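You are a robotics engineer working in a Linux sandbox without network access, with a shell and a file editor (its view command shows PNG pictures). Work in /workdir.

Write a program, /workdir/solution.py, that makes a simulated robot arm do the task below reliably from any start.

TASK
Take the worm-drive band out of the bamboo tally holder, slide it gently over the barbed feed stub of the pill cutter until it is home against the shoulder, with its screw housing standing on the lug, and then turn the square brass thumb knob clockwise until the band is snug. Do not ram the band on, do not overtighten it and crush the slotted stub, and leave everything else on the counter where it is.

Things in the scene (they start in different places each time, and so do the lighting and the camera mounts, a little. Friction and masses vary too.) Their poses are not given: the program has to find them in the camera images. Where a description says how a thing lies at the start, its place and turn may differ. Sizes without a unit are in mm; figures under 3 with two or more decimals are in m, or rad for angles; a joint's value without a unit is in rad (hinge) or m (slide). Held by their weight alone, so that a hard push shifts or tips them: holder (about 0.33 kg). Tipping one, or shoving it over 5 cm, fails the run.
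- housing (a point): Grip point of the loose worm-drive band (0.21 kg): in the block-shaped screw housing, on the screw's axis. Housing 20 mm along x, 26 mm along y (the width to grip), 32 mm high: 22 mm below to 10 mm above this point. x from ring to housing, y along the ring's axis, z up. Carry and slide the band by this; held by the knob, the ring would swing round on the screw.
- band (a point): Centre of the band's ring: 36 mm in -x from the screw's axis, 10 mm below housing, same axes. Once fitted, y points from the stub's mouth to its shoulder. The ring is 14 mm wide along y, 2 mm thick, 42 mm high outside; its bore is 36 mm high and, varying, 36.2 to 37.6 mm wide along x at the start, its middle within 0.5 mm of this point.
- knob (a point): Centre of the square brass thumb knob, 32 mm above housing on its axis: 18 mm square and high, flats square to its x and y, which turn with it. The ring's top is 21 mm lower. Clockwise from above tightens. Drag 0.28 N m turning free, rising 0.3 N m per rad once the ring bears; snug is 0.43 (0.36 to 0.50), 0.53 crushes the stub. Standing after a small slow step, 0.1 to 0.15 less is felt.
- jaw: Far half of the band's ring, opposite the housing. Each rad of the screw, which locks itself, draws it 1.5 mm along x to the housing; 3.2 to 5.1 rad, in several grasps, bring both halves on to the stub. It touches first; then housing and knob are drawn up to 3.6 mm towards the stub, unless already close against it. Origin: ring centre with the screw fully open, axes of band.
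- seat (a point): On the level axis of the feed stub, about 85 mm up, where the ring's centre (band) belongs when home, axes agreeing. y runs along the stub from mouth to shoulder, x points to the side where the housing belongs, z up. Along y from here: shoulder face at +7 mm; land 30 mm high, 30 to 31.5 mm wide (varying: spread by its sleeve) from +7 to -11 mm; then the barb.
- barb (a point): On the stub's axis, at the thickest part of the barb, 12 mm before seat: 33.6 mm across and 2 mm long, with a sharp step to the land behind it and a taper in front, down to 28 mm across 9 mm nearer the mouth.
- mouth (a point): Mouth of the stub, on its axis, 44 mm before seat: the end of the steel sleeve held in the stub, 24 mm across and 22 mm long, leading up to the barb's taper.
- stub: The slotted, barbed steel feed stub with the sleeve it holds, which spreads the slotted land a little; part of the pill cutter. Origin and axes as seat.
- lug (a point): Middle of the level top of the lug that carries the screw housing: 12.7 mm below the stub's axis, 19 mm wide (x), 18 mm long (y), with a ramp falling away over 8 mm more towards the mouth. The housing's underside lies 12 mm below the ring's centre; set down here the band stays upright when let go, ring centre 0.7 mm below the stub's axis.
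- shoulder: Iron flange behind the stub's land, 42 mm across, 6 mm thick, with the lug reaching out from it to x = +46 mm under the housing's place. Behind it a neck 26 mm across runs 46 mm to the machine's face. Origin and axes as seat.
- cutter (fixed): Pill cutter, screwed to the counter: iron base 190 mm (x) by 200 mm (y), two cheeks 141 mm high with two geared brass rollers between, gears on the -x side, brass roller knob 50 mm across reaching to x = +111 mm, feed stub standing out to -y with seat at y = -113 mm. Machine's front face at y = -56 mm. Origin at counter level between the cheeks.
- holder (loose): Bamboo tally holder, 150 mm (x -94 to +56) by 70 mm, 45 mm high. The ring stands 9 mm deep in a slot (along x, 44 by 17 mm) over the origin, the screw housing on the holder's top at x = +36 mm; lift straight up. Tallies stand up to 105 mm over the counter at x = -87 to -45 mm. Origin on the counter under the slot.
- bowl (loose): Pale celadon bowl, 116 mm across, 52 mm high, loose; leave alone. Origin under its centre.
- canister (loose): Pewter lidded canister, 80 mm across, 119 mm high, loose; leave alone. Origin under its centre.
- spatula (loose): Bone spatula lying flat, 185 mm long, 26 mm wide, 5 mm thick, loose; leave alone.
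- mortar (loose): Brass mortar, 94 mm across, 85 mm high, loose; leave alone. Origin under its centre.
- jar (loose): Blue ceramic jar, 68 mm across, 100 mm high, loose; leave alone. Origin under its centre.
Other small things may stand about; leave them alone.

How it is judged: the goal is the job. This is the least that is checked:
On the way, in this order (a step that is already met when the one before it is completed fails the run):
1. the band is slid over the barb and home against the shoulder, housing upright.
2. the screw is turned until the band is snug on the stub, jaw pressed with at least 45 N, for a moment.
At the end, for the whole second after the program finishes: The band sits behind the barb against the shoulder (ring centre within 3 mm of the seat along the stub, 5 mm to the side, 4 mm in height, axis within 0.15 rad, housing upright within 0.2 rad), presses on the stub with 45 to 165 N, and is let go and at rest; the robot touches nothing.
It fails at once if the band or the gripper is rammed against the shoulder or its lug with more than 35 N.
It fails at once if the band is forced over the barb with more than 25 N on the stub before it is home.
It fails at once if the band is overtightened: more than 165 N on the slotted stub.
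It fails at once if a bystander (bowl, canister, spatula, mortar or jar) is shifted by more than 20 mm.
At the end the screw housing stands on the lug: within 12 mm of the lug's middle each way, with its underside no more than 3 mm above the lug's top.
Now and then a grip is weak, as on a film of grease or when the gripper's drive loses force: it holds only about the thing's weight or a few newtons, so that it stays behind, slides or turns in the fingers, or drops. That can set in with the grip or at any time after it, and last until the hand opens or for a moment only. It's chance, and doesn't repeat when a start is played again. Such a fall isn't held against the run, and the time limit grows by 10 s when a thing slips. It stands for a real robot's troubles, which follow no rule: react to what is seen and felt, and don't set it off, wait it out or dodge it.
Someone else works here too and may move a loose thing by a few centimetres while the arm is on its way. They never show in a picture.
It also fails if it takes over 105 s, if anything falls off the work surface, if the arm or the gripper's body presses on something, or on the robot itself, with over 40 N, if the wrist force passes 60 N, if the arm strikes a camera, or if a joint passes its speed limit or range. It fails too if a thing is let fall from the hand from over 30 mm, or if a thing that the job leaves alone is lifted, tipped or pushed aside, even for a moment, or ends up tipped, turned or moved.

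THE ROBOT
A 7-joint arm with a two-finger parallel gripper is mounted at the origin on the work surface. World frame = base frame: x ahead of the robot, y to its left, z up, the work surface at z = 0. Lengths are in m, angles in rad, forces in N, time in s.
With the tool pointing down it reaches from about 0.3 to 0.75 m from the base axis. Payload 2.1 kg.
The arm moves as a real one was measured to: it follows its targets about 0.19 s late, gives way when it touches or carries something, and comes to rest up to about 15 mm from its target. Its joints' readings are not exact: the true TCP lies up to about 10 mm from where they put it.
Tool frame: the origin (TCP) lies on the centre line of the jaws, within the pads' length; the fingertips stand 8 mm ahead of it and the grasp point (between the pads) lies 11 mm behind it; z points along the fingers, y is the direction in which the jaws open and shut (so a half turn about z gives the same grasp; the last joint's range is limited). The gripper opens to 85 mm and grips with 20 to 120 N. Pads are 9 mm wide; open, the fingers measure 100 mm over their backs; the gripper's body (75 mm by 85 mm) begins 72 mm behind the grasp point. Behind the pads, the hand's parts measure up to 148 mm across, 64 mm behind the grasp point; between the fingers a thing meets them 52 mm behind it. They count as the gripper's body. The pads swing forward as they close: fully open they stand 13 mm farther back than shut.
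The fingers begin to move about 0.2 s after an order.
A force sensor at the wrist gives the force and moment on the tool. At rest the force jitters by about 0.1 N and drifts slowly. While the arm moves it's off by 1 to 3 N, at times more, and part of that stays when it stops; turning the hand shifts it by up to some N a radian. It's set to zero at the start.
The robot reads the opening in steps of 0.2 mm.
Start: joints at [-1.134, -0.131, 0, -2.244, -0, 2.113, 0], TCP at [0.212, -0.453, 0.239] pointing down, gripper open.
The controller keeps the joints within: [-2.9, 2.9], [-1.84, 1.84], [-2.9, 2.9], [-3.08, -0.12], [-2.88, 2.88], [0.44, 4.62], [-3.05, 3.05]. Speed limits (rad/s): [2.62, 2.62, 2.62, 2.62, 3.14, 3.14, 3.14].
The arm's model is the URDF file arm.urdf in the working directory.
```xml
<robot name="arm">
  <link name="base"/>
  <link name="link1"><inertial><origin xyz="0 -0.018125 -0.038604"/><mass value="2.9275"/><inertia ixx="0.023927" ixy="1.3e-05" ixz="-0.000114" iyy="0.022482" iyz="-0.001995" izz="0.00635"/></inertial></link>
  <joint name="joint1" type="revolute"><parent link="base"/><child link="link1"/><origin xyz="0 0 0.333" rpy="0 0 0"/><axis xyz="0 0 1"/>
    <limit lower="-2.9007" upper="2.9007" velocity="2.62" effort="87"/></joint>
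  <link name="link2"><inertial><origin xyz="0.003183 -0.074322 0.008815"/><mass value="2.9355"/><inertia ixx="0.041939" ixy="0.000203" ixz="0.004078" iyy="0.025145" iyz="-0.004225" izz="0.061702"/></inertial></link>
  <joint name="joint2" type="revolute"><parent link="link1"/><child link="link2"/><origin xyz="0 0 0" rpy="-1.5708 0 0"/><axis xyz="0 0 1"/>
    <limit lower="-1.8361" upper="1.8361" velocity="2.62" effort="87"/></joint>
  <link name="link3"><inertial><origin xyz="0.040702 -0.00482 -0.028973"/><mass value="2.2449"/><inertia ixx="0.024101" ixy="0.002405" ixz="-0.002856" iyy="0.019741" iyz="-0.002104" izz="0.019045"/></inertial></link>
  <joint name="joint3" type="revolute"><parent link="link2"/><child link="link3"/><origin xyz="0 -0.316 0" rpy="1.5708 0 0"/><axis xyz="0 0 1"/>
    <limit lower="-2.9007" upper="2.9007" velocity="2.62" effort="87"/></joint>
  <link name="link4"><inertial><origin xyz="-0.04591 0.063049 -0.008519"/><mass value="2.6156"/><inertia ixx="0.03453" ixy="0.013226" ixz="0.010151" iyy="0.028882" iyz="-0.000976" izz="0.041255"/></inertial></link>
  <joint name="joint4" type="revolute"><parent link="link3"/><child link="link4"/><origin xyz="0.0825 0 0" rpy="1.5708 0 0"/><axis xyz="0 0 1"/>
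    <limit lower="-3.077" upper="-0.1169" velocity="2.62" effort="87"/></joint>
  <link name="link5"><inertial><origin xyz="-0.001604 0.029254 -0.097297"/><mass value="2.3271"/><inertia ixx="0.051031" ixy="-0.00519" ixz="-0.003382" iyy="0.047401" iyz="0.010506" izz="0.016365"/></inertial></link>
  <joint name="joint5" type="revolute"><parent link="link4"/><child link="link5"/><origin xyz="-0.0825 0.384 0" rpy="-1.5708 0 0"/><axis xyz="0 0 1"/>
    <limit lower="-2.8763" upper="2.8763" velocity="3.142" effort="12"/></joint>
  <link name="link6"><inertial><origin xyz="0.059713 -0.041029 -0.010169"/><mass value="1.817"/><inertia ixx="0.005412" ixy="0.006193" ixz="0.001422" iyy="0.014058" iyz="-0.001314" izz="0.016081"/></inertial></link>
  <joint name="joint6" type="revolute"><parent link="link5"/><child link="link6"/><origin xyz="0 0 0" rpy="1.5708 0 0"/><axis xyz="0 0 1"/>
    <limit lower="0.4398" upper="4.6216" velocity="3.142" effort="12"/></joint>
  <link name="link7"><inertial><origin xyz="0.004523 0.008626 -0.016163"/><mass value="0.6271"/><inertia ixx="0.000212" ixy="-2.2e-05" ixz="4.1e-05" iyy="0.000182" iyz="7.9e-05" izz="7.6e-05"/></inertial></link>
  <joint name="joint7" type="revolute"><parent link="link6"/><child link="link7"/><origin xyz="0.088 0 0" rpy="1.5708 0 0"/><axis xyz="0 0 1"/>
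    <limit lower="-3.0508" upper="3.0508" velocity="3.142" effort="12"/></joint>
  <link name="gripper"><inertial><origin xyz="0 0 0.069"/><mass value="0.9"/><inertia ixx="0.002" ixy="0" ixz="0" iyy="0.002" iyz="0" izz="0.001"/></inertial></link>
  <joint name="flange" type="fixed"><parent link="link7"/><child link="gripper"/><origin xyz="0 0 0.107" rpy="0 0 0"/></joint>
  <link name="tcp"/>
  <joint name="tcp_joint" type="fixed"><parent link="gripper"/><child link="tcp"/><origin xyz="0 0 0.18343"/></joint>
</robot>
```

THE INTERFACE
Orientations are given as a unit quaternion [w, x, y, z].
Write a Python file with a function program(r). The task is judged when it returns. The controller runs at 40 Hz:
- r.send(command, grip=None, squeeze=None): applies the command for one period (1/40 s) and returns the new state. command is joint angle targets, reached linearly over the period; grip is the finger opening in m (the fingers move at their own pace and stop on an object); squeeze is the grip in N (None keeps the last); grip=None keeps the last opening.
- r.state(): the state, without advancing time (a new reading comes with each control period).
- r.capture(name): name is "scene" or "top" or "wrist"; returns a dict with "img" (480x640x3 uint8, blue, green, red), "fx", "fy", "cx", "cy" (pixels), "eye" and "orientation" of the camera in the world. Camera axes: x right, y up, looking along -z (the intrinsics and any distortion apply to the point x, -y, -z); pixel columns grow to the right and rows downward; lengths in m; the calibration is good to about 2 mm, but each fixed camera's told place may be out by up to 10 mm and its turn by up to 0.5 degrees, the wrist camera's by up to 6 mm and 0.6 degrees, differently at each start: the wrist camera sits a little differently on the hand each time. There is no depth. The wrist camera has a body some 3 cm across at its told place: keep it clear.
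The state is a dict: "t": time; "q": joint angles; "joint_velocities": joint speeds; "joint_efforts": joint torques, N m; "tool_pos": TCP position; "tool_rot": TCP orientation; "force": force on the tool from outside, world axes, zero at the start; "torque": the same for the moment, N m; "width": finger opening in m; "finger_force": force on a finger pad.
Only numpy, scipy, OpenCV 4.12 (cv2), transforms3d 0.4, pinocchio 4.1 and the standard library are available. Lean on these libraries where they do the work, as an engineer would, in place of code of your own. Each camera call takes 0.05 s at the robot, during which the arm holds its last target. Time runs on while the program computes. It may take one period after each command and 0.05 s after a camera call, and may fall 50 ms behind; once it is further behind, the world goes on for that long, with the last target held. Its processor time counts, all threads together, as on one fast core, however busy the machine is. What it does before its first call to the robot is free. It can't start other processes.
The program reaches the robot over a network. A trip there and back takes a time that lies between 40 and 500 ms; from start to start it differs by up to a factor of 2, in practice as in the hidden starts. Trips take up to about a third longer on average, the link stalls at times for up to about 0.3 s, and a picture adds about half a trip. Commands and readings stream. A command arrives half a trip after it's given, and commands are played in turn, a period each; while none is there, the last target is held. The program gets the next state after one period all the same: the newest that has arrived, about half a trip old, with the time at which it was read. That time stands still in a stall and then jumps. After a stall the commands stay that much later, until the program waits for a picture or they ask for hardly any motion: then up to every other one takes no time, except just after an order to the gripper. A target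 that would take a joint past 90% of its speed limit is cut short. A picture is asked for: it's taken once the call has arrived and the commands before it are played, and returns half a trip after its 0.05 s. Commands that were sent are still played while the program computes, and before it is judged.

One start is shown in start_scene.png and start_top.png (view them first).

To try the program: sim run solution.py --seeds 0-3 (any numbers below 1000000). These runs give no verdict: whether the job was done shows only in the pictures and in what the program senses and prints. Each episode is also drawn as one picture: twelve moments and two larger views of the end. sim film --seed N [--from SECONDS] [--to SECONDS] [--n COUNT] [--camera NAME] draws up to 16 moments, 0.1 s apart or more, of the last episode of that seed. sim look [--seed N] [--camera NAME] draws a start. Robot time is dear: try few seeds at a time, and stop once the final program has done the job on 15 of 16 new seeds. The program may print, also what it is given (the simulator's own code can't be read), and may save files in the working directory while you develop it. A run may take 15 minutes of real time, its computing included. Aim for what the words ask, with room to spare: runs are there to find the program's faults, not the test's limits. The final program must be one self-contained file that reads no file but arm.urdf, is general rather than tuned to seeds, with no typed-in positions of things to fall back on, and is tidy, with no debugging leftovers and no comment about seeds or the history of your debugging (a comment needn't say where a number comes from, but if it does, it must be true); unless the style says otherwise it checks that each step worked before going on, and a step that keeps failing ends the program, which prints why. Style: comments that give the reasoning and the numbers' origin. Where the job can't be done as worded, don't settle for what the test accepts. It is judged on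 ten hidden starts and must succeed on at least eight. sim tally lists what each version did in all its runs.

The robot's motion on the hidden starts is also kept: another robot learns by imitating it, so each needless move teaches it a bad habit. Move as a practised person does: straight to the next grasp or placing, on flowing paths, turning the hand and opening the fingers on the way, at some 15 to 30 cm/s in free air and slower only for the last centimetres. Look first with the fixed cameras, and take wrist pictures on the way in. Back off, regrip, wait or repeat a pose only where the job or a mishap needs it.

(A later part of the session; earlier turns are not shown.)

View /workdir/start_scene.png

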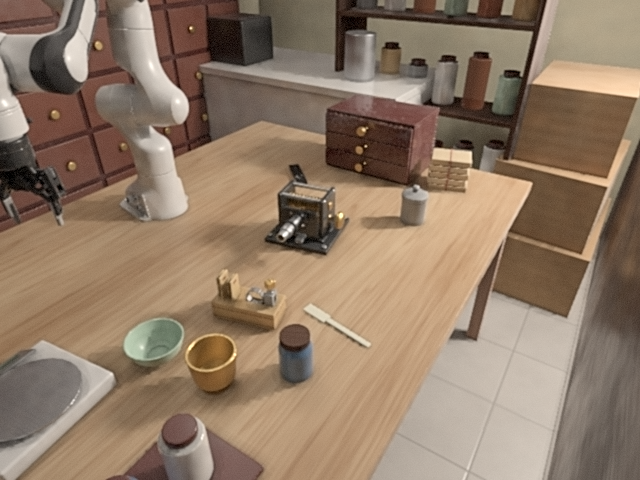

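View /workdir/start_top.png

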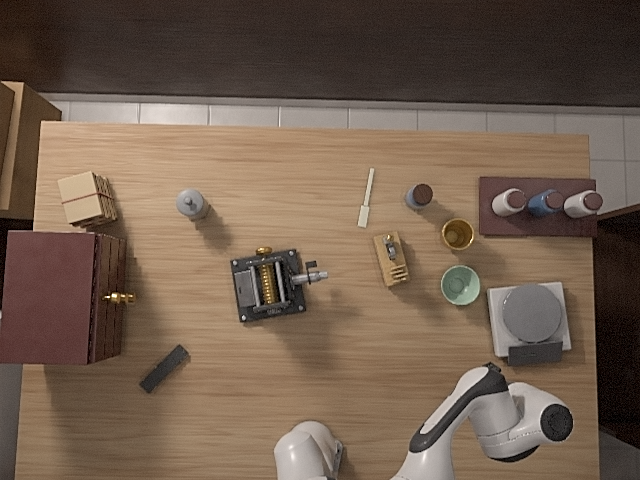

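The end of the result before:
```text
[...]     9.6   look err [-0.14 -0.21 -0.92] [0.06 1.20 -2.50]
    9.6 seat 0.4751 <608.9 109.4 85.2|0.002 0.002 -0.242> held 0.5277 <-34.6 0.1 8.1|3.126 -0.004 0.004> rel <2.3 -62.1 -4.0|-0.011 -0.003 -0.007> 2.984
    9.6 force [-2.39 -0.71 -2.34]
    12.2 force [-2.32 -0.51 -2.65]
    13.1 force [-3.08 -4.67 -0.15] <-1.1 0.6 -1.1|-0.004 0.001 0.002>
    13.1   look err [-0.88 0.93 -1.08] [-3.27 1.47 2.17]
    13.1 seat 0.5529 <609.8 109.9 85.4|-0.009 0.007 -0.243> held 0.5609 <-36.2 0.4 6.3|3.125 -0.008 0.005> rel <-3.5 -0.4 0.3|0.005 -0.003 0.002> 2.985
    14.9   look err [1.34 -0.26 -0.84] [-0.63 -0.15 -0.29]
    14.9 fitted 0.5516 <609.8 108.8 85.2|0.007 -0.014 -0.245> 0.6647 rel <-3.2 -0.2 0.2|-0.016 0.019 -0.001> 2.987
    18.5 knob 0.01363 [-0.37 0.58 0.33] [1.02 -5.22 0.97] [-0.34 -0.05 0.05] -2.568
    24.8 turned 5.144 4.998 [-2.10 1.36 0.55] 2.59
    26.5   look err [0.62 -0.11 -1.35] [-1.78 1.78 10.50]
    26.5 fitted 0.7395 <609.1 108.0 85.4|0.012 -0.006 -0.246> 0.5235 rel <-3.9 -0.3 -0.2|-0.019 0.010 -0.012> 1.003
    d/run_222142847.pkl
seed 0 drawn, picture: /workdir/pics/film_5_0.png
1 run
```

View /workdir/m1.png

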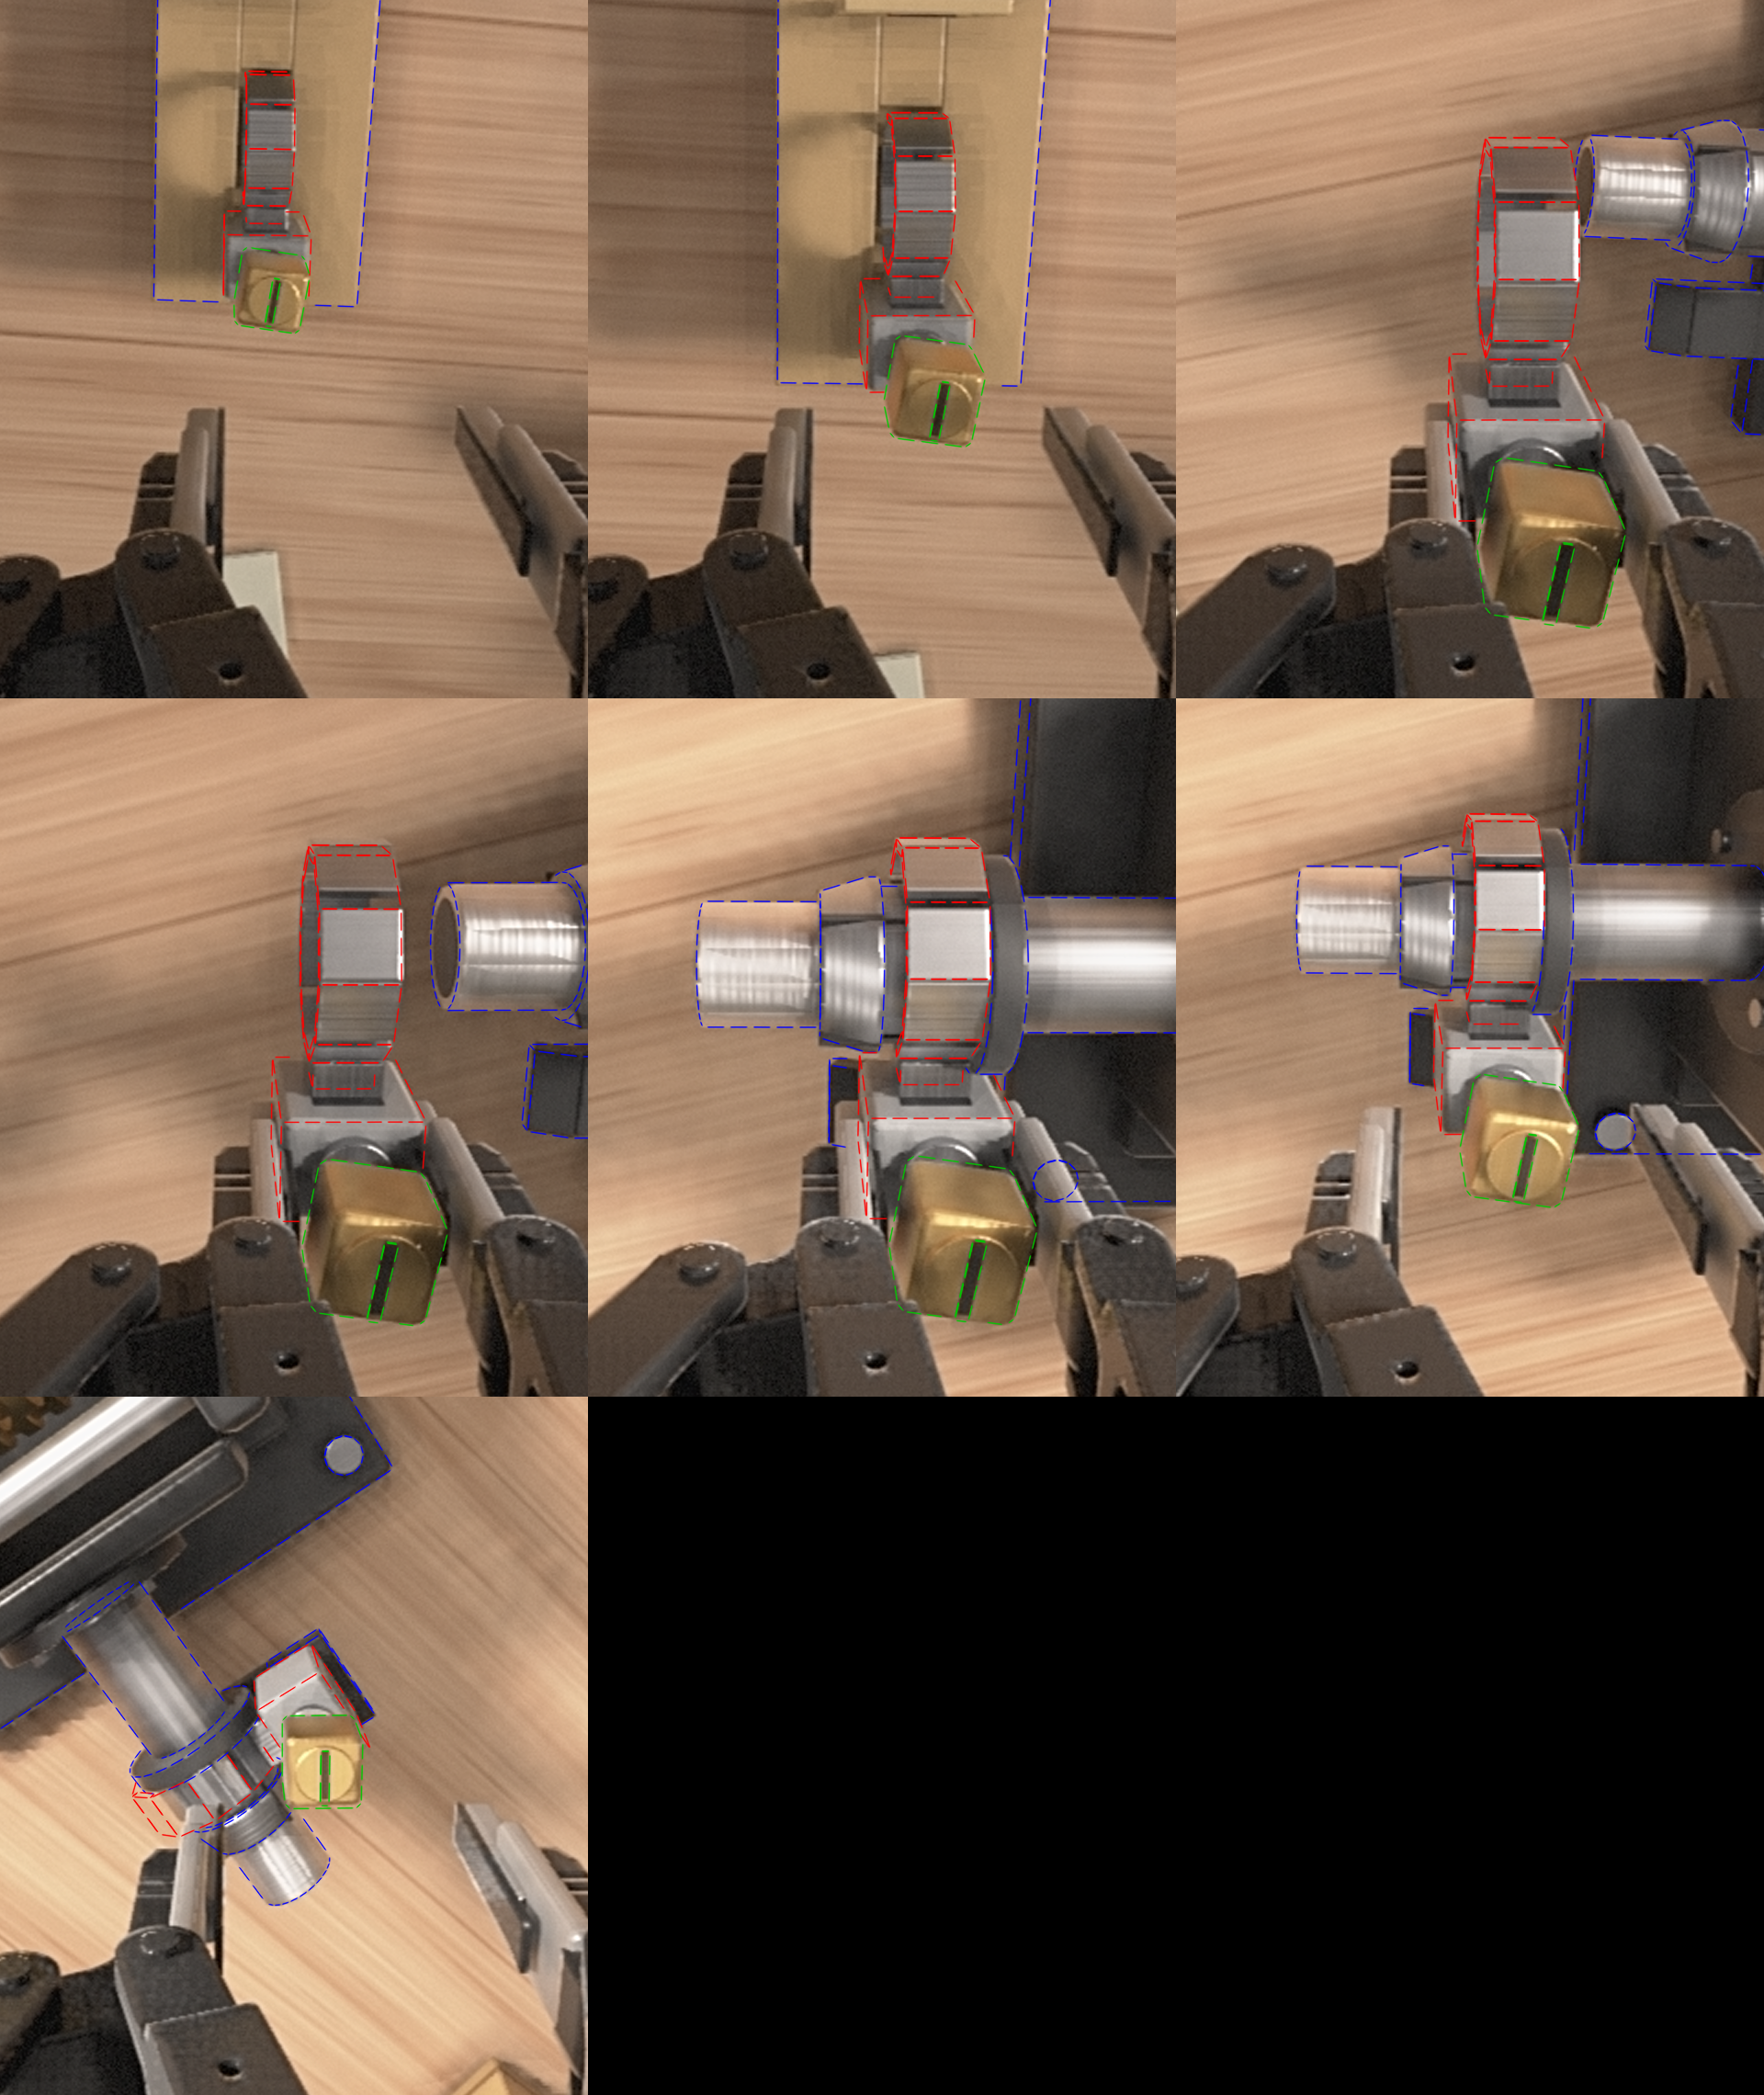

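```bash
cd /workdir; cat > tr.py <<'E'
import pickle,sys,numpy as np
np.set_printoptions(linewidth=200,suppress=True,precision=2)
L=pickle.load(open(sys.argv[1],'rb')); a,b,n=map(float,sys.argv[2:5])
for i,(c,s,g) in enumerate(L['steps']):
    if a<s['t']<b and (i%n==0 or g is not None): print('%.2f cmd %.3f q7 %.3f v %.2f tz %.3f eff %.2f w %.1f ff %.0f'%(s['t'],c[6],s['q'][6],s['joint_velocities'][6],s['torque'][2],s['joint_efforts'][6],s['width']*1e3,s['finger_force']),s['force'],s['torque'][:2],(s['tool_pos']*1e3).round(1),g or '')
E
python3 tr.py d/run_222142847.pkl 15 26.6 3
```

```text
15.40 cmd 0.362 q7 0.392 v 0.00 tz 0.025 eff -0.08 w 46.0 ff 0 [-2.47 -0.63 -0.05] [-0.01  0.13] [642.5 101.8 124.2] 
15.46 cmd 0.341 q7 0.392 v -0.00 tz 0.027 eff -0.09 w 46.0 ff 0 [-2.34 -0.58  0.06] [-0.02  0.12] [642.5 101.8 124.2] 
15.55 cmd 0.305 q7 0.392 v -0.00 tz 0.014 eff -0.21 w 46.0 ff 0 [-2.47 -0.83 -0.18] [-0.02  0.12] [642.5 101.8 124.2] 
15.60 cmd 0.252 q7 0.391 v -0.03 tz 0.020 eff -0.43 w 46.0 ff 0 [-2.4  -0.93  0.1 ] [-0.02  0.1 ] [642.5 101.8 124.2] 
15.67 cmd 0.181 q7 0.387 v -0.12 tz 0.024 eff -0.48 w 46.0 ff 0 [-2.12 -0.59 -0.2 ] [-0.01  0.12] [642.5 101.8 124.2] 
15.77 cmd 0.092 q7 0.364 v -0.34 tz 0.035 eff -0.52 w 46.0 ff 0 [-2.26 -0.63 -0.06] [-0.02  0.12] [642.5 101.8 124.2] 
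15.84 cmd -0.014 q7 0.333 v -0.49 tz 0.015 eff -0.54 w 46.0 ff 0 [-2.37 -0.4  -0.17] [-0.02  0.13] [642.5 101.8 124.2] 
15.93 cmd -0.140 q7 0.282 v -0.75 tz 0.017 eff -0.58 w 46.0 ff 0 [-2.21 -0.54 -0.68] [-0.02  0.12] [642.4 101.8 124.2] 
15.99 cmd -0.281 q7 0.225 v -0.96 tz 0.015 eff -0.59 w 46.0 ff 0 [-3.02 -0.94  0.17] [-0.02  0.14] [642.3 101.8 124.1] 
16.06 cmd -0.437 q7 0.154 v -1.18 tz 0.029 eff -0.59 w 46.0 ff 0 [-2.24 -1.39  0.04] [-0.05  0.14] [642.2 101.9 124.1] 
16.13 cmd -0.603 q7 0.058 v -1.40 tz 0.007 eff -0.60 w 46.0 ff 0 [-2.64 -1.38 -0.54] [-0.04  0.15] [642.1 101.8 124.1] 
16.23 cmd -0.778 q7 -0.082 v -1.67 tz 0.014 eff -0.62 w 46.0 ff 0 [-2.68 -1.92 -0.41] [-0.07  0.17] [642.  101.7 124.2] 
16.27 cmd -0.957 q7 -0.154 v -1.78 tz 0.027 eff -0.60 w 46.0 ff 0 [-2.83 -2.43 -0.29] [-0.06  0.17] [641.9 101.8 124.2] 
16.35 cmd -1.140 q7 -0.311 v -1.98 tz 0.039 eff -0.57 w 46.0 ff 0 [-3.11 -2.86 -0.19] [-0.1   0.19] [641.8 102.  124.3] 
16.40 cmd -1.321 q7 -0.411 v -2.03 tz 0.041 eff -0.41 w 46.0 ff 0 [-4.22 -3.18  0.31] [-0.09  0.2 ] [641.7 102.  124.4] 
16.51 cmd -1.499 q7 -0.631 v -2.03 tz 0.033 eff -0.41 w 46.0 ff 0 [-3.04 -2.67  0.33] [-0.13  0.18] [641.6 102.  124.5] 
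16.59 cmd -1.671 q7 -0.800 v -2.03 tz 0.042 eff -0.39 w 46.0 ff 0 [-3.63 -3.8  -0.52] [-0.16  0.19] [641.6 102.  124.4] 
16.67 cmd -1.832 q7 -0.939 v -1.88 tz 0.037 eff -0.69 w 46.0 ff 0 [-3.06 -3.68  0.46] [-0.18  0.18] [641.6 101.9 124.3] 
16.73 cmd -1.982 q7 -1.071 v -2.03 tz 0.051 eff -0.41 w 46.0 ff 0 [-2.66 -3.45  0.16] [-0.2   0.16] [641.6 101.8 124.2] 
16.82 cmd -2.118 q7 -1.240 v -2.03 tz 0.058 eff -0.39 w 46.0 ff 0 [-2.19 -4.33  0.44] [-0.22  0.15] [641.6 101.8 124.1] 
16.89 cmd -2.238 q7 -1.393 v -2.03 tz 0.075 eff -0.40 w 46.0 ff 0 [-1.21 -5.13  0.02] [-0.24  0.14] [641.5 101.8 124. ] 
16.97 cmd -2.340 q7 -1.545 v -2.03 tz 0.045 eff -0.40 w 46.0 ff 0 [-2.11 -5.57  0.03] [-0.24  0.11] [641.5 101.7 123.8] 
17.04 cmd -2.424 q7 -1.698 v -2.03 tz 0.060 eff -0.40 w 46.0 ff 0 [-1.33 -6.    0.57] [-0.26  0.1 ] [641.5 101.7 123.7] 
17.11 cmd -2.489 q7 -1.834 v -2.03 tz 0.054 eff -0.41 w 46.0 ff 0 [-1.01 -5.03  1.23] [-0.26  0.09] [641.4 101.6 123.6] 
17.19 cmd -2.537 q7 -2.003 v -2.03 tz 0.048 eff -0.41 w 46.0 ff 0 [-0.29 -5.82 -0.09] [-0.28  0.05] [641.4 101.6 123.5] 
17.26 cmd -2.568 q7 -2.129 v -1.75 tz 0.062 eff -0.30 w 46.0 ff 0 [-0.28 -5.67  0.04] [-0.28  0.02] [641.3 101.5 123.4] 
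17.32 cmd -2.584 q7 -2.236 v -1.47 tz 0.046 eff -0.28 w 46.0 ff 0 [-0.36 -5.12 -0.18] [-0.28 -0.  ] [641.3 101.5 123.3] 
17.42 cmd -2.589 q7 -2.355 v -1.13 tz 0.036 eff -0.30 w 46.0 ff 0 [ 0.07 -5.2  -0.9 ] [-0.27 -0.01] [641.2 101.5 123.2] 
17.48 cmd -2.586 q7 -2.422 v -0.90 tz 0.048 eff -0.30 w 46.0 ff 0 [ 0.97 -4.93 -0.72] [-0.26 -0.01] [641.2 101.5 123.1] 
17.55 cmd -2.580 q7 -2.475 v -0.69 tz 0.031 eff -0.30 w 46.0 ff 0 [ 0.74 -4.69 -0.77] [-0.27 -0.03] [641.2 101.5 123.1] 
17.63 cmd -2.578 q7 -2.521 v -0.44 tz 0.049 eff -0.28 w 46.0 ff 0 [ 0.87 -4.65 -0.52] [-0.27 -0.04] [641.1 101.5 123.1] 
17.71 cmd -2.578 q7 -2.547 v -0.25 tz 0.034 eff -0.31 w 46.0 ff 0 [ 0.43 -5.03 -0.12] [-0.25 -0.04] [641.1 101.5 123. ] 
17.79 cmd -2.578 q7 -2.561 v -0.10 tz 0.048 eff -0.33 w 46.0 ff 0 [ 0.83 -5.02 -0.08] [-0.26 -0.04] [641.1 101.5 123. ] 
17.88 cmd -2.578 q7 -2.565 v -0.01 tz 0.038 eff -0.38 w 46.0 ff 0 [ 0.9  -4.86 -0.16] [-0.26 -0.04] [641.1 101.5 123. ] 
17.95 cmd -2.578 q7 -2.565 v -0.00 tz 0.036 eff -0.40 w 46.0 ff 0 [ 0.85 -4.81 -0.15] [-0.25 -0.04] [641.1 101.5 123. ] 
18.02 cmd -2.578 q7 -2.565 v -0.00 tz 0.033 eff -0.40 w 46.0 ff 0 [ 1.01 -4.86  0.02] [-0.26 -0.04] [641.1 101.5 123. ] 
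18.08 cmd -2.578 q7 -2.565 v -0.00 tz 0.028 eff -0.39 w 46.0 ff 0 [ 0.96 -4.93 -0.21] [-0.26 -0.04] [641.1 101.5 123. ] 
18.17 cmd -2.578 q7 -2.566 v -0.00 tz 0.023 eff -0.40 w 46.0 ff 0 [ 0.95 -4.78 -0.07] [-0.26 -0.04] [641.1 101.5 123. ] 
18.24 cmd -2.578 q7 -2.566 v 0.00 tz 0.037 eff -0.40 w 41.2 ff 0 [ 0.92 -4.98 -0.31] [-0.26 -0.04] [641.1 101.5 123. ] 
18.32 cmd -2.578 q7 -2.566 v 0.00 tz 0.054 eff -0.40 w 30.1 ff 0 [ 0.96 -5.02 -0.15] [-0.26 -0.04] [641.1 101.5 123. ] 
18.38 cmd -2.578 q7 -2.566 v -0.00 tz 0.028 eff -0.41 w 21.4 ff 0 [ 0.84 -4.83 -0.08] [-0.27 -0.04] [641.1 101.5 123. ] 
18.38 cmd -2.578 q7 -2.566 v -0.00 tz 0.028 eff -0.41 w 21.4 ff 0 [ 0.84 -4.83 -0.08] [-0.27 -0.04] [641.1 101.5 123. ] 
18.53 cmd -2.578 q7 -2.566 v -0.00 tz 0.049 eff -0.39 w 13.6 ff 101 [ 1.02 -5.22  0.97] [-0.34 -0.05] [641.5 101.5 123.5] 
18.62 cmd -2.572 q7 -2.566 v -0.00 tz 0.042 eff -0.39 w 13.6 ff 101 [ 0.84 -5.3   0.64] [-0.39 -0.02] [641.5 101.5 123.5] 
18.68 cmd -2.568 q7 -2.566 v -0.00 tz 0.050 eff -0.38 w 13.6 ff 101 [ 0.85 -5.21  0.41] [-0.37 -0.02] [641.5 101.5 123.5] 
18.77 cmd -2.565 q7 -2.566 v -0.00 tz 0.045 eff -0.37 w 13.6 ff 101 [ 0.79 -5.26  0.32] [-0.37 -0.03] [641.5 101.5 123.5] 
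18.84 cmd -2.563 q7 -2.566 v -0.00 tz 0.058 eff -0.18 w 13.6 ff 101 [ 0.8  -5.25  0.22] [-0.38 -0.04] [641.5 101.5 123.5] 
18.91 cmd -2.489 q7 -2.566 v 0.00 tz 0.062 eff -0.09 w 13.6 ff 101 [ 1.06 -6.23  0.5 ] [-0.66 -0.02] [641.5 101.6 123.5] 
19.00 cmd -2.413 q7 -2.566 v 0.00 tz 0.093 eff -0.03 w 13.6 ff 101 [ 0.86 -8.49  0.85] [-1.27 -0.02] [641.4 101.9 123.5] 
19.07 cmd -2.318 q7 -2.566 v -0.00 tz 0.136 eff -0.01 w 13.6 ff 101 [  0.82 -10.05   1.12] [-1.82  0.01] [641.4 102.1 123.5] 
19.14 cmd -2.200 q7 -2.559 v 0.26 tz 0.247 eff 0.82 w 13.6 ff 101 [  0.14 -10.94   1.4 ] [-1.99  0.12] [641.4 102.1 123.5] 
19.21 cmd -2.097 q7 -2.532 v 0.55 tz 0.356 eff 0.89 w 13.6 ff 101 [ -0.63 -11.3    2.17] [-2.2   0.33] [641.4 102.1 123.5] 
19.28 cmd -2.000 q7 -2.479 v 0.87 tz 0.357 eff 0.91 w 13.6 ff 101 [ -1.18 -11.11   1.72] [-2.09  0.35] [641.4 102.1 123.5] 
19.36 cmd -1.903 q7 -2.403 v 1.17 tz 0.357 eff 0.92 w 13.6 ff 101 [ -1.21 -11.33   1.14] [-1.98  0.39] [641.4 102.1 123.5] 
19.43 cmd -1.805 q7 -2.307 v 1.31 tz 0.355 eff 0.72 w 13.6 ff 101 [ -1.45 -10.37   2.28] [-1.86  0.4 ] [641.4 102.1 123.5] 
19.52 cmd -1.708 q7 -2.199 v 1.30 tz 0.360 eff 0.75 w 13.6 ff 101 [ -1.42 -10.66   3.05] [-1.77  0.41] [641.4 102.1 123.5] 
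19.57 cmd -1.610 q7 -2.134 v 1.30 tz 0.367 eff 0.75 w 13.6 ff 101 [ -1.4  -10.78   2.63] [-1.75  0.4 ] [641.4 102.2 123.5] 
19.68 cmd -1.513 q7 -1.993 v 1.30 tz 0.375 eff 0.75 w 13.6 ff 101 [ -1.95 -10.2    2.38] [-1.74  0.36] [641.4 102.2 123.5] 
19.73 cmd -1.415 q7 -1.918 v 1.30 tz 0.361 eff 0.75 w 13.6 ff 101 [ -2.37 -10.3    3.33] [-1.74  0.33] [641.4 102.2 123.5] 
19.82 cmd -1.318 q7 -1.799 v 1.30 tz 0.368 eff 0.76 w 13.6 ff 101 [ -2.55 -10.55   2.68] [-1.74  0.31] [641.4 102.3 123.6] 
19.90 cmd -1.220 q7 -1.701 v 1.30 tz 0.352 eff 0.75 w 13.6 ff 101 [ -3.28 -10.69   2.99] [-1.75  0.29] [641.4 102.3 123.6] 
19.97 cmd -1.123 q7 -1.614 v 1.30 tz 0.361 eff 0.75 w 13.6 ff 101 [ -2.48 -10.9    3.08] [-1.75  0.26] [641.4 102.3 123.6] 
20.05 cmd -1.025 q7 -1.506 v 1.30 tz 0.360 eff 0.76 w 13.6 ff 101 [ -2.81 -10.79   2.  ] [-1.8   0.22] [641.4 102.3 123.6] 
20.11 cmd -0.928 q7 -1.430 v 1.30 tz 0.368 eff 0.75 w 13.6 ff 101 [ -2.13 -11.09   2.54] [-1.85  0.2 ] [641.4 102.3 123.6] 
20.19 cmd -0.830 q7 -1.322 v 1.30 tz 0.361 eff 0.74 w 13.6 ff 101 [ -2.83 -10.45   3.  ] [-1.94  0.14] [641.5 102.3 123.6] 
20.25 cmd -0.733 q7 -1.246 v 1.30 tz 0.367 eff 0.75 w 13.6 ff 101 [ -3.11 -10.51   2.33] [-1.99  0.14] [641.5 102.3 123.7] 
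20.33 cmd -0.635 q7 -1.138 v 1.30 tz 0.356 eff 0.75 w 13.6 ff 101 [ -2.94 -10.77   2.28] [-2.09  0.12] [641.5 102.3 123.7] 
20.42 cmd -0.538 q7 -1.030 v 1.30 tz 0.359 eff 0.75 w 13.6 ff 101 [ -2.76 -10.54   1.96] [-2.22  0.04] [641.6 102.3 123.7] 
20.48 cmd -0.440 q7 -0.943 v 1.30 tz 0.378 eff 0.75 w 13.6 ff 101 [ -3.37 -10.93   1.69] [-2.31 -0.02] [641.7 102.3 123.7] 
20.57 cmd -0.343 q7 -0.824 v 1.30 tz 0.365 eff 0.75 w 13.6 ff 101 [ -2.62 -10.52   0.71] [-2.28 -0.09] [641.8 102.1 123.7] 
20.64 cmd -0.245 q7 -0.738 v 1.30 tz 0.356 eff 0.75 w 13.6 ff 101 [ -2.41 -10.75  -0.16] [-2.3  -0.16] [641.8 102.  123.8] 
20.72 cmd -0.148 q7 -0.640 v 1.30 tz 0.365 eff 0.76 w 13.6 ff 101 [ -2.77 -10.36  -0.83] [-2.3  -0.18] [641.9 101.9 123.8] 
20.80 cmd -0.050 q7 -0.532 v 1.30 tz 0.384 eff 0.76 w 13.6 ff 101 [ -2.91 -10.17  -0.04] [-2.31 -0.19] [642.  101.8 123.8] 
20.84 cmd 0.047 q7 -0.478 v 1.30 tz 0.345 eff 0.77 w 13.6 ff 101 [-2.7  -9.59 -0.02] [-2.31 -0.19] [642.  101.7 123.8] 
20.93 cmd 0.145 q7 -0.359 v 1.30 tz 0.356 eff 0.76 w 13.6 ff 101 [-2.85 -9.72 -0.4 ] [-2.31 -0.19] [642.  101.5 123.7] 
21.02 cmd 0.242 q7 -0.251 v 1.30 tz 0.348 eff 0.75 w 13.6 ff 101 [-2.7  -8.94 -0.07] [-2.34 -0.19] [642.  101.4 123.7] 
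21.09 cmd 0.340 q7 -0.153 v 1.30 tz 0.346 eff 0.76 w 13.6 ff 101 [-1.85 -8.8  -0.21] [-2.28 -0.17] [642.1 101.3 123.7] 
21.17 cmd 0.437 q7 -0.056 v 1.30 tz 0.356 eff 0.77 w 13.6 ff 101 [-1.89 -8.54  0.23] [-2.3  -0.15] [642.1 101.3 123.7] 
21.25 cmd 0.535 q7 0.053 v 1.30 tz 0.352 eff 0.76 w 13.6 ff 101 [-1.62 -8.16  0.25] [-2.28 -0.12] [642.1 101.3 123.7] 
21.30 cmd 0.625 q7 0.118 v 1.30 tz 0.346 eff 0.75 w 13.6 ff 101 [-2.66 -7.24 -0.16] [-2.27 -0.1 ] [642.1 101.3 123.7] 
21.38 cmd 0.658 q7 0.222 v 1.25 tz 0.333 eff 0.77 w 13.6 ff 101 [-2.74 -7.42  0.03] [-2.24 -0.04] [642.1 101.3 123.7] 
21.48 cmd 0.766 q7 0.338 v 1.28 tz 0.347 eff 0.77 w 13.6 ff 101 [-2.57 -7.6   0.63] [-2.23  0.06] [642.1 101.3 123.7] 
21.54 cmd 0.853 q7 0.423 v 1.27 tz 0.334 eff 0.68 w 13.6 ff 101 [-3.19 -6.99  0.95] [-2.23  0.14] [642.1 101.3 123.7] 
21.59 cmd 0.943 q7 0.480 v 0.95 tz 0.325 eff 0.40 w 13.6 ff 101 [-2.88 -6.88  0.48] [-2.23  0.21] [642.1 101.3 123.7] 
21.68 cmd 1.009 q7 0.565 v 1.04 tz 0.339 eff 0.91 w 13.6 ff 101 [-2.77 -6.53  0.98] [-2.25  0.33] [642.1 101.3 123.7] 
21.76 cmd 1.104 q7 0.653 v 1.23 tz 0.345 eff 0.66 w 13.6 ff 101 [-2.95 -6.55  1.77] [-2.3   0.48] [642.1 101.3 123.7] 
21.84 cmd 1.189 q7 0.751 v 1.18 tz 0.337 eff 0.72 w 13.6 ff 101 [-2.69 -6.83  2.19] [-2.34  0.67] [642.1 101.3 123.7] 
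21.92 cmd 1.245 q7 0.828 v 0.99 tz 0.336 eff 0.93 w 13.6 ff 101 [-3.71 -6.74  2.95] [-2.38  0.83] [642.1 101.3 123.7] 
21.99 cmd 1.337 q7 0.907 v 1.11 tz 0.342 eff 0.95 w 13.6 ff 101 [-4.1  -7.25  2.91] [-2.4   1.01] [642.1 101.3 123.7] 
22.06 cmd 1.436 q7 0.982 v 1.11 tz 0.337 eff 0.85 w 13.6 ff 101 [-3.99 -7.13  2.98] [-2.36  1.06] [642.  101.3 123.7] 
22.15 cmd 1.522 q7 1.083 v 0.99 tz 0.334 eff 0.81 w 13.6 ff 101 [-3.9  -6.65  2.89] [-2.3   1.12] [641.9 101.3 123.7] 
22.15 cmd 1.544 q7 1.083 v 0.99 tz 0.334 eff 0.81 w 13.6 ff 101 [-3.9  -6.65  2.89] [-2.3   1.12] [641.9 101.3 123.7] 
22.15 cmd 1.554 q7 1.083 v 0.99 tz 0.334 eff 0.81 w 13.6 ff 101 [-3.9  -6.65  2.89] [-2.3   1.12] [641.9 101.3 123.7] 
22.38 cmd 1.562 q7 1.325 v 0.73 tz 0.328 eff 0.44 w 13.6 ff 101 [-3.68 -5.76  4.46] [-2.15  1.21] [641.8 101.2 123.6] 
22.44 cmd 1.648 q7 1.362 v 0.42 tz 0.326 eff 0.55 w 13.6 ff 101 [-3.8  -6.14  4.42] [-2.14  1.22] [641.7 101.2 123.6] 
22.52 cmd 1.745 q7 1.392 v 0.53 tz 0.339 eff 1.15 w 13.6 ff 101 [-3.57 -6.22  4.65] [-2.11  1.23] [641.7 101.2 123.6] 
22.59 cmd 1.865 q7 1.438 v 0.63 tz 0.319 eff 0.48 w 13.6 ff 102 [-4.09 -6.27  5.35] [-2.11  1.25] [641.7 101.2 123.6] 
22.66 cmd 1.919 q7 1.471 v 0.40 tz 0.320 eff 0.60 w 13.6 ff 102 [-3.79 -6.34  5.18] [-2.08  1.27] [641.7 101.2 123.6] 
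22.73 cmd 1.950 q7 1.496 v 0.26 tz 0.332 eff 0.62 w 13.6 ff 102 [-3.74 -6.2   5.43] [-2.06  1.28] [641.6 101.2 123.6] 
22.82 cmd 1.981 q7 1.522 v 0.51 tz 0.333 eff 0.93 w 13.6 ff 102 [-3.21 -5.84  5.06] [-2.04  1.29] [641.6 101.2 123.6] 
22.89 cmd 2.019 q7 1.573 v 0.84 tz 0.344 eff 0.92 w 13.6 ff 102 [-3.09 -5.67  5.48] [-2.03  1.3 ] [641.6 101.2 123.6] 
22.96 cmd 2.107 q7 1.639 v 1.12 tz 0.339 eff 0.93 w 13.6 ff 102 [-4.11 -6.01  5.22] [-2.    1.32] [641.6 101.2 123.6] 
23.04 cmd 2.181 q7 1.741 v 1.17 tz 0.325 eff 0.45 w 13.6 ff 102 [-3.65 -6.53  5.87] [-1.97  1.33] [641.5 101.2 123.6] 
23.12 cmd 2.270 q7 1.814 v 0.79 tz 0.330 eff 0.56 w 13.6 ff 102 [-3.38 -6.    5.69] [-1.95  1.33] [641.5 101.2 123.6] 
23.20 cmd 2.307 q7 1.872 v 0.60 tz 0.326 eff 0.62 w 13.6 ff 102 [-3.63 -6.25  5.74] [-1.97  1.31] [641.4 101.2 123.6] 
23.27 cmd 2.364 q7 1.910 v 0.55 tz 0.311 eff 0.67 w 13.6 ff 102 [-3.18 -6.7   5.66] [-1.96  1.32] [641.4 101.2 123.6] 
23.34 cmd 2.411 q7 1.955 v 0.74 tz 0.329 eff 0.86 w 13.6 ff 102 [-2.65 -6.52  5.76] [-1.95  1.31] [641.4 101.2 123.6] 
23.42 cmd 2.474 q7 2.013 v 0.81 tz 0.331 eff 0.91 w 13.6 ff 102 [-2.79 -6.61  5.81] [-1.98  1.32] [641.4 101.3 123.6] 
23.49 cmd 2.543 q7 2.084 v 1.02 tz 0.353 eff 0.78 w 13.6 ff 102 [-2.75 -6.3   5.67] [-1.97  1.33] [641.3 101.3 123.6] 
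23.57 cmd 2.532 q7 2.163 v 0.82 tz 0.331 eff 0.69 w 13.6 ff 102 [-2.16 -7.22  5.61] [-1.99  1.33] [641.2 101.3 123.6] 
23.63 cmd 2.620 q7 2.213 v 0.88 tz 0.353 eff 0.65 w 13.6 ff 102 [-2.24 -6.99  5.56] [-1.95  1.33] [641.2 101.3 123.6] 
23.73 cmd 2.653 q7 2.283 v 0.70 tz 0.369 eff 0.73 w 13.6 ff 102 [-2.54 -7.44  5.88] [-1.97  1.32] [641.1 101.4 123.6] 
23.79 cmd 2.642 q7 2.330 v 0.75 tz 0.403 eff 0.83 w 13.6 ff 102 [-2.06 -7.17  6.  ] [-1.96  1.36] [641.1 101.4 123.6] 
23.87 cmd 2.610 q7 2.384 v 0.74 tz 0.426 eff 0.94 w 13.6 ff 102 [-2.46 -7.68  5.71] [-1.98  1.34] [641.  101.4 123.6] 
23.92 cmd 2.614 q7 2.423 v 0.70 tz 0.434 eff 0.42 w 13.6 ff 102 [-2.04 -8.39  5.32] [-2.05  1.34] [641.  101.4 123.6] 
24.00 cmd 2.614 q7 2.464 v 0.59 tz 0.476 eff 1.09 w 13.6 ff 102 [-2.48 -8.35  5.36] [-2.03  1.3 ] [640.9 101.4 123.6] 
24.06 cmd 2.614 q7 2.503 v 0.61 tz 0.489 eff 0.58 w 13.6 ff 102 [-2.42 -7.99  4.88] [-2.03  1.33] [640.9 101.4 123.6] 
24.06 cmd 2.614 q7 2.503 v 0.61 tz 0.489 eff 0.58 w 13.6 ff 102 [-2.42 -7.99  4.88] [-2.03  1.33] [640.9 101.4 123.6] 
24.06 cmd 2.614 q7 2.503 v 0.61 tz 0.489 eff 0.58 w 13.6 ff 102 [-2.42 -7.99  4.88] [-2.03  1.33] [640.9 101.4 123.6] 
24.32 cmd 2.614 q7 2.576 v -0.00 tz 0.564 eff 0.83 w 13.6 ff 102 [-2.23 -8.58  5.65] [-2.1   1.35] [640.8 101.5 123.6] 
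24.40 cmd 2.614 q7 2.576 v -0.00 tz 0.568 eff 0.84 w 13.6 ff 102 [-2.23 -8.69  5.67] [-2.12  1.36] [640.8 101.5 123.6] 
24.47 cmd 2.614 q7 2.576 v 0.00 tz 0.554 eff 0.83 w 13.6 ff 102 [-2.26 -8.64  5.79] [-2.11  1.35] [640.8 101.5 123.6] 
24.50 cmd 2.614 q7 2.576 v 0.00 tz 0.551 eff 0.83 w 13.6 ff 102 [-2.24 -8.74  5.72] [-2.1   1.35] [640.8 101.5 123.6] 
24.62 cmd 2.614 q7 2.576 v 0.00 tz 0.566 eff 0.83 w 13.6 ff 102 [-2.09 -8.7   5.73] [-2.11  1.35] [640.8 101.5 123.6] 
24.69 cmd 2.614 q7 2.576 v 0.00 tz 0.557 eff 0.83 w 13.6 ff 102 [-2.22 -8.64  5.78] [-2.11  1.36] [640.8 101.5 123.6] 
24.77 cmd 2.614 q7 2.576 v -0.00 tz 0.561 eff 0.83 w 13.6 ff 102 [-2.31 -8.57  5.86] [-2.11  1.36] [640.8 101.5 123.6] 
24.83 cmd 2.611 q7 2.576 v 0.00 tz 0.561 eff 0.84 w 13.6 ff 102 [-2.33 -8.55  5.83] [-2.1   1.36] [640.8 101.5 123.6] 
24.92 cmd 2.602 q7 2.576 v -0.00 tz 0.559 eff 0.84 w 13.6 ff 102 [-2.27 -8.62  5.72] [-2.11  1.35] [640.8 101.5 123.6] 
24.99 cmd 2.596 q7 2.576 v 0.00 tz 0.541 eff 0.83 w 13.6 ff 102 [-2.37 -8.69  5.73] [-2.1   1.34] [640.8 101.5 123.6] 
25.07 cmd 2.593 q7 2.576 v 0.00 tz 0.556 eff 0.72 w 13.6 ff 102 [-2.21 -8.54  5.78] [-2.11  1.35] [640.8 101.5 123.6] 
25.09 cmd 2.593 q7 2.576 v -0.00 tz 0.553 eff 0.66 w 13.6 ff 102 [-2.   -8.52  5.38] [-2.11  1.27] [640.8 101.5 123.6] 0.046
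25.13 cmd 2.593 q7 2.576 v 0.00 tz 0.542 eff 0.60 w 13.6 ff 102 [-1.56 -8.45  5.08] [-2.09  1.14] [640.8 101.5 123.6] 
25.22 cmd 2.593 q7 2.576 v -0.00 tz 0.532 eff 0.51 w 13.6 ff 102 [-0.99 -6.36  4.52] [-1.4   0.99] [640.7 101.3 123.6] 
25.30 cmd 2.593 q7 2.576 v -0.00 tz 0.508 eff 0.47 w 13.6 ff 102 [-0.42 -3.95  3.67] [-0.7   0.82] [640.7 101.  123.6] 
25.37 cmd 2.593 q7 2.576 v 0.00 tz 0.508 eff 0.47 w 13.6 ff 102 [-0.51 -3.75  3.69] [-0.67  0.83] [640.7 101.  123.6] 
25.43 cmd 2.593 q7 2.576 v 0.00 tz 0.508 eff 0.47 w 14.3 ff 86 [ 0.4  -3.56 -1.36] [-0.66  0.55] [640.7 101.  123.6] 
25.52 cmd 2.593 q7 2.577 v 0.02 tz 0.016 eff 0.39 w 27.1 ff 0 [ 2.21 -2.39 -0.27] [-0.12 -0.11] [640.4 100.9 122.9] 
25.59 cmd 2.593 q7 2.578 v 0.01 tz 0.023 eff 0.39 w 37.0 ff 0 [ 2.31 -2.26 -0.07] [-0.11 -0.13] [640.4 101.  122.9] 
25.67 cmd 2.592 q7 2.578 v 0.01 tz 0.019 eff 0.40 w 45.7 ff 0 [ 2.14 -2.33 -0.01] [-0.13 -0.14] [640.4 100.9 122.9] 
25.75 cmd 2.589 q7 2.578 v 0.00 tz 0.013 eff 0.39 w 46.0 ff 0 [ 2.16 -2.38  0.22] [-0.14 -0.14] [640.4 100.9 122.9] 
25.78 cmd 2.584 q7 2.578 v 0.00 tz 0.015 eff 0.40 w 46.0 ff 0 [ 2.28 -2.12  0.01] [-0.12 -0.14] [640.4 101.  122.9] 
25.78 cmd 2.578 q7 2.578 v 0.00 tz 0.015 eff 0.40 w 46.0 ff 0 [ 2.28 -2.12  0.01] [-0.12 -0.14] [640.4 101.  122.9] 
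25.78 cmd 2.569 q7 2.578 v 0.00 tz 0.015 eff 0.40 w 46.0 ff 0 [ 2.28 -2.12  0.01] [-0.12 -0.14] [640.4 101.  122.9] 
26.04 cmd 2.566 q7 2.579 v 0.00 tz 0.016 eff 0.34 w 46.0 ff 0 [ 2.12 -2.54 -0.06] [-0.12 -0.13] [640.8 101.  124. ] 
26.11 cmd 2.566 q7 2.579 v 0.00 tz 0.004 eff 0.34 w 46.0 ff 0 [ 2.55 -2.63  0.17] [-0.13 -0.13] [641.2 101.1 125.5] 
26.20 cmd 2.566 q7 2.579 v 0.00 tz 0.011 eff 0.23 w 46.0 ff 0 [ 1.88 -2.69 -1.21] [-0.14 -0.12] [641.5 101.1 128.4] 
26.27 cmd 2.566 q7 2.579 v -0.00 tz 0.006 eff 0.13 w 46.0 ff 0 [ 2.1  -2.27 -0.94] [-0.14 -0.13] [641.8 101.1 132.2] 
26.34 cmd 2.566 q7 2.579 v 0.00 tz -0.006 eff -0.01 w 46.0 ff 0 [ 2.38 -2.76 -0.7 ] [-0.13 -0.14] [642.2 101.1 138.6] 
26.43 cmd 2.566 q7 2.579 v -0.00 tz 0.020 eff -0.08 w 46.0 ff 0 [ 2.66 -2.77 -0.42] [-0.12 -0.14] [642.6 101.  147.5]
```

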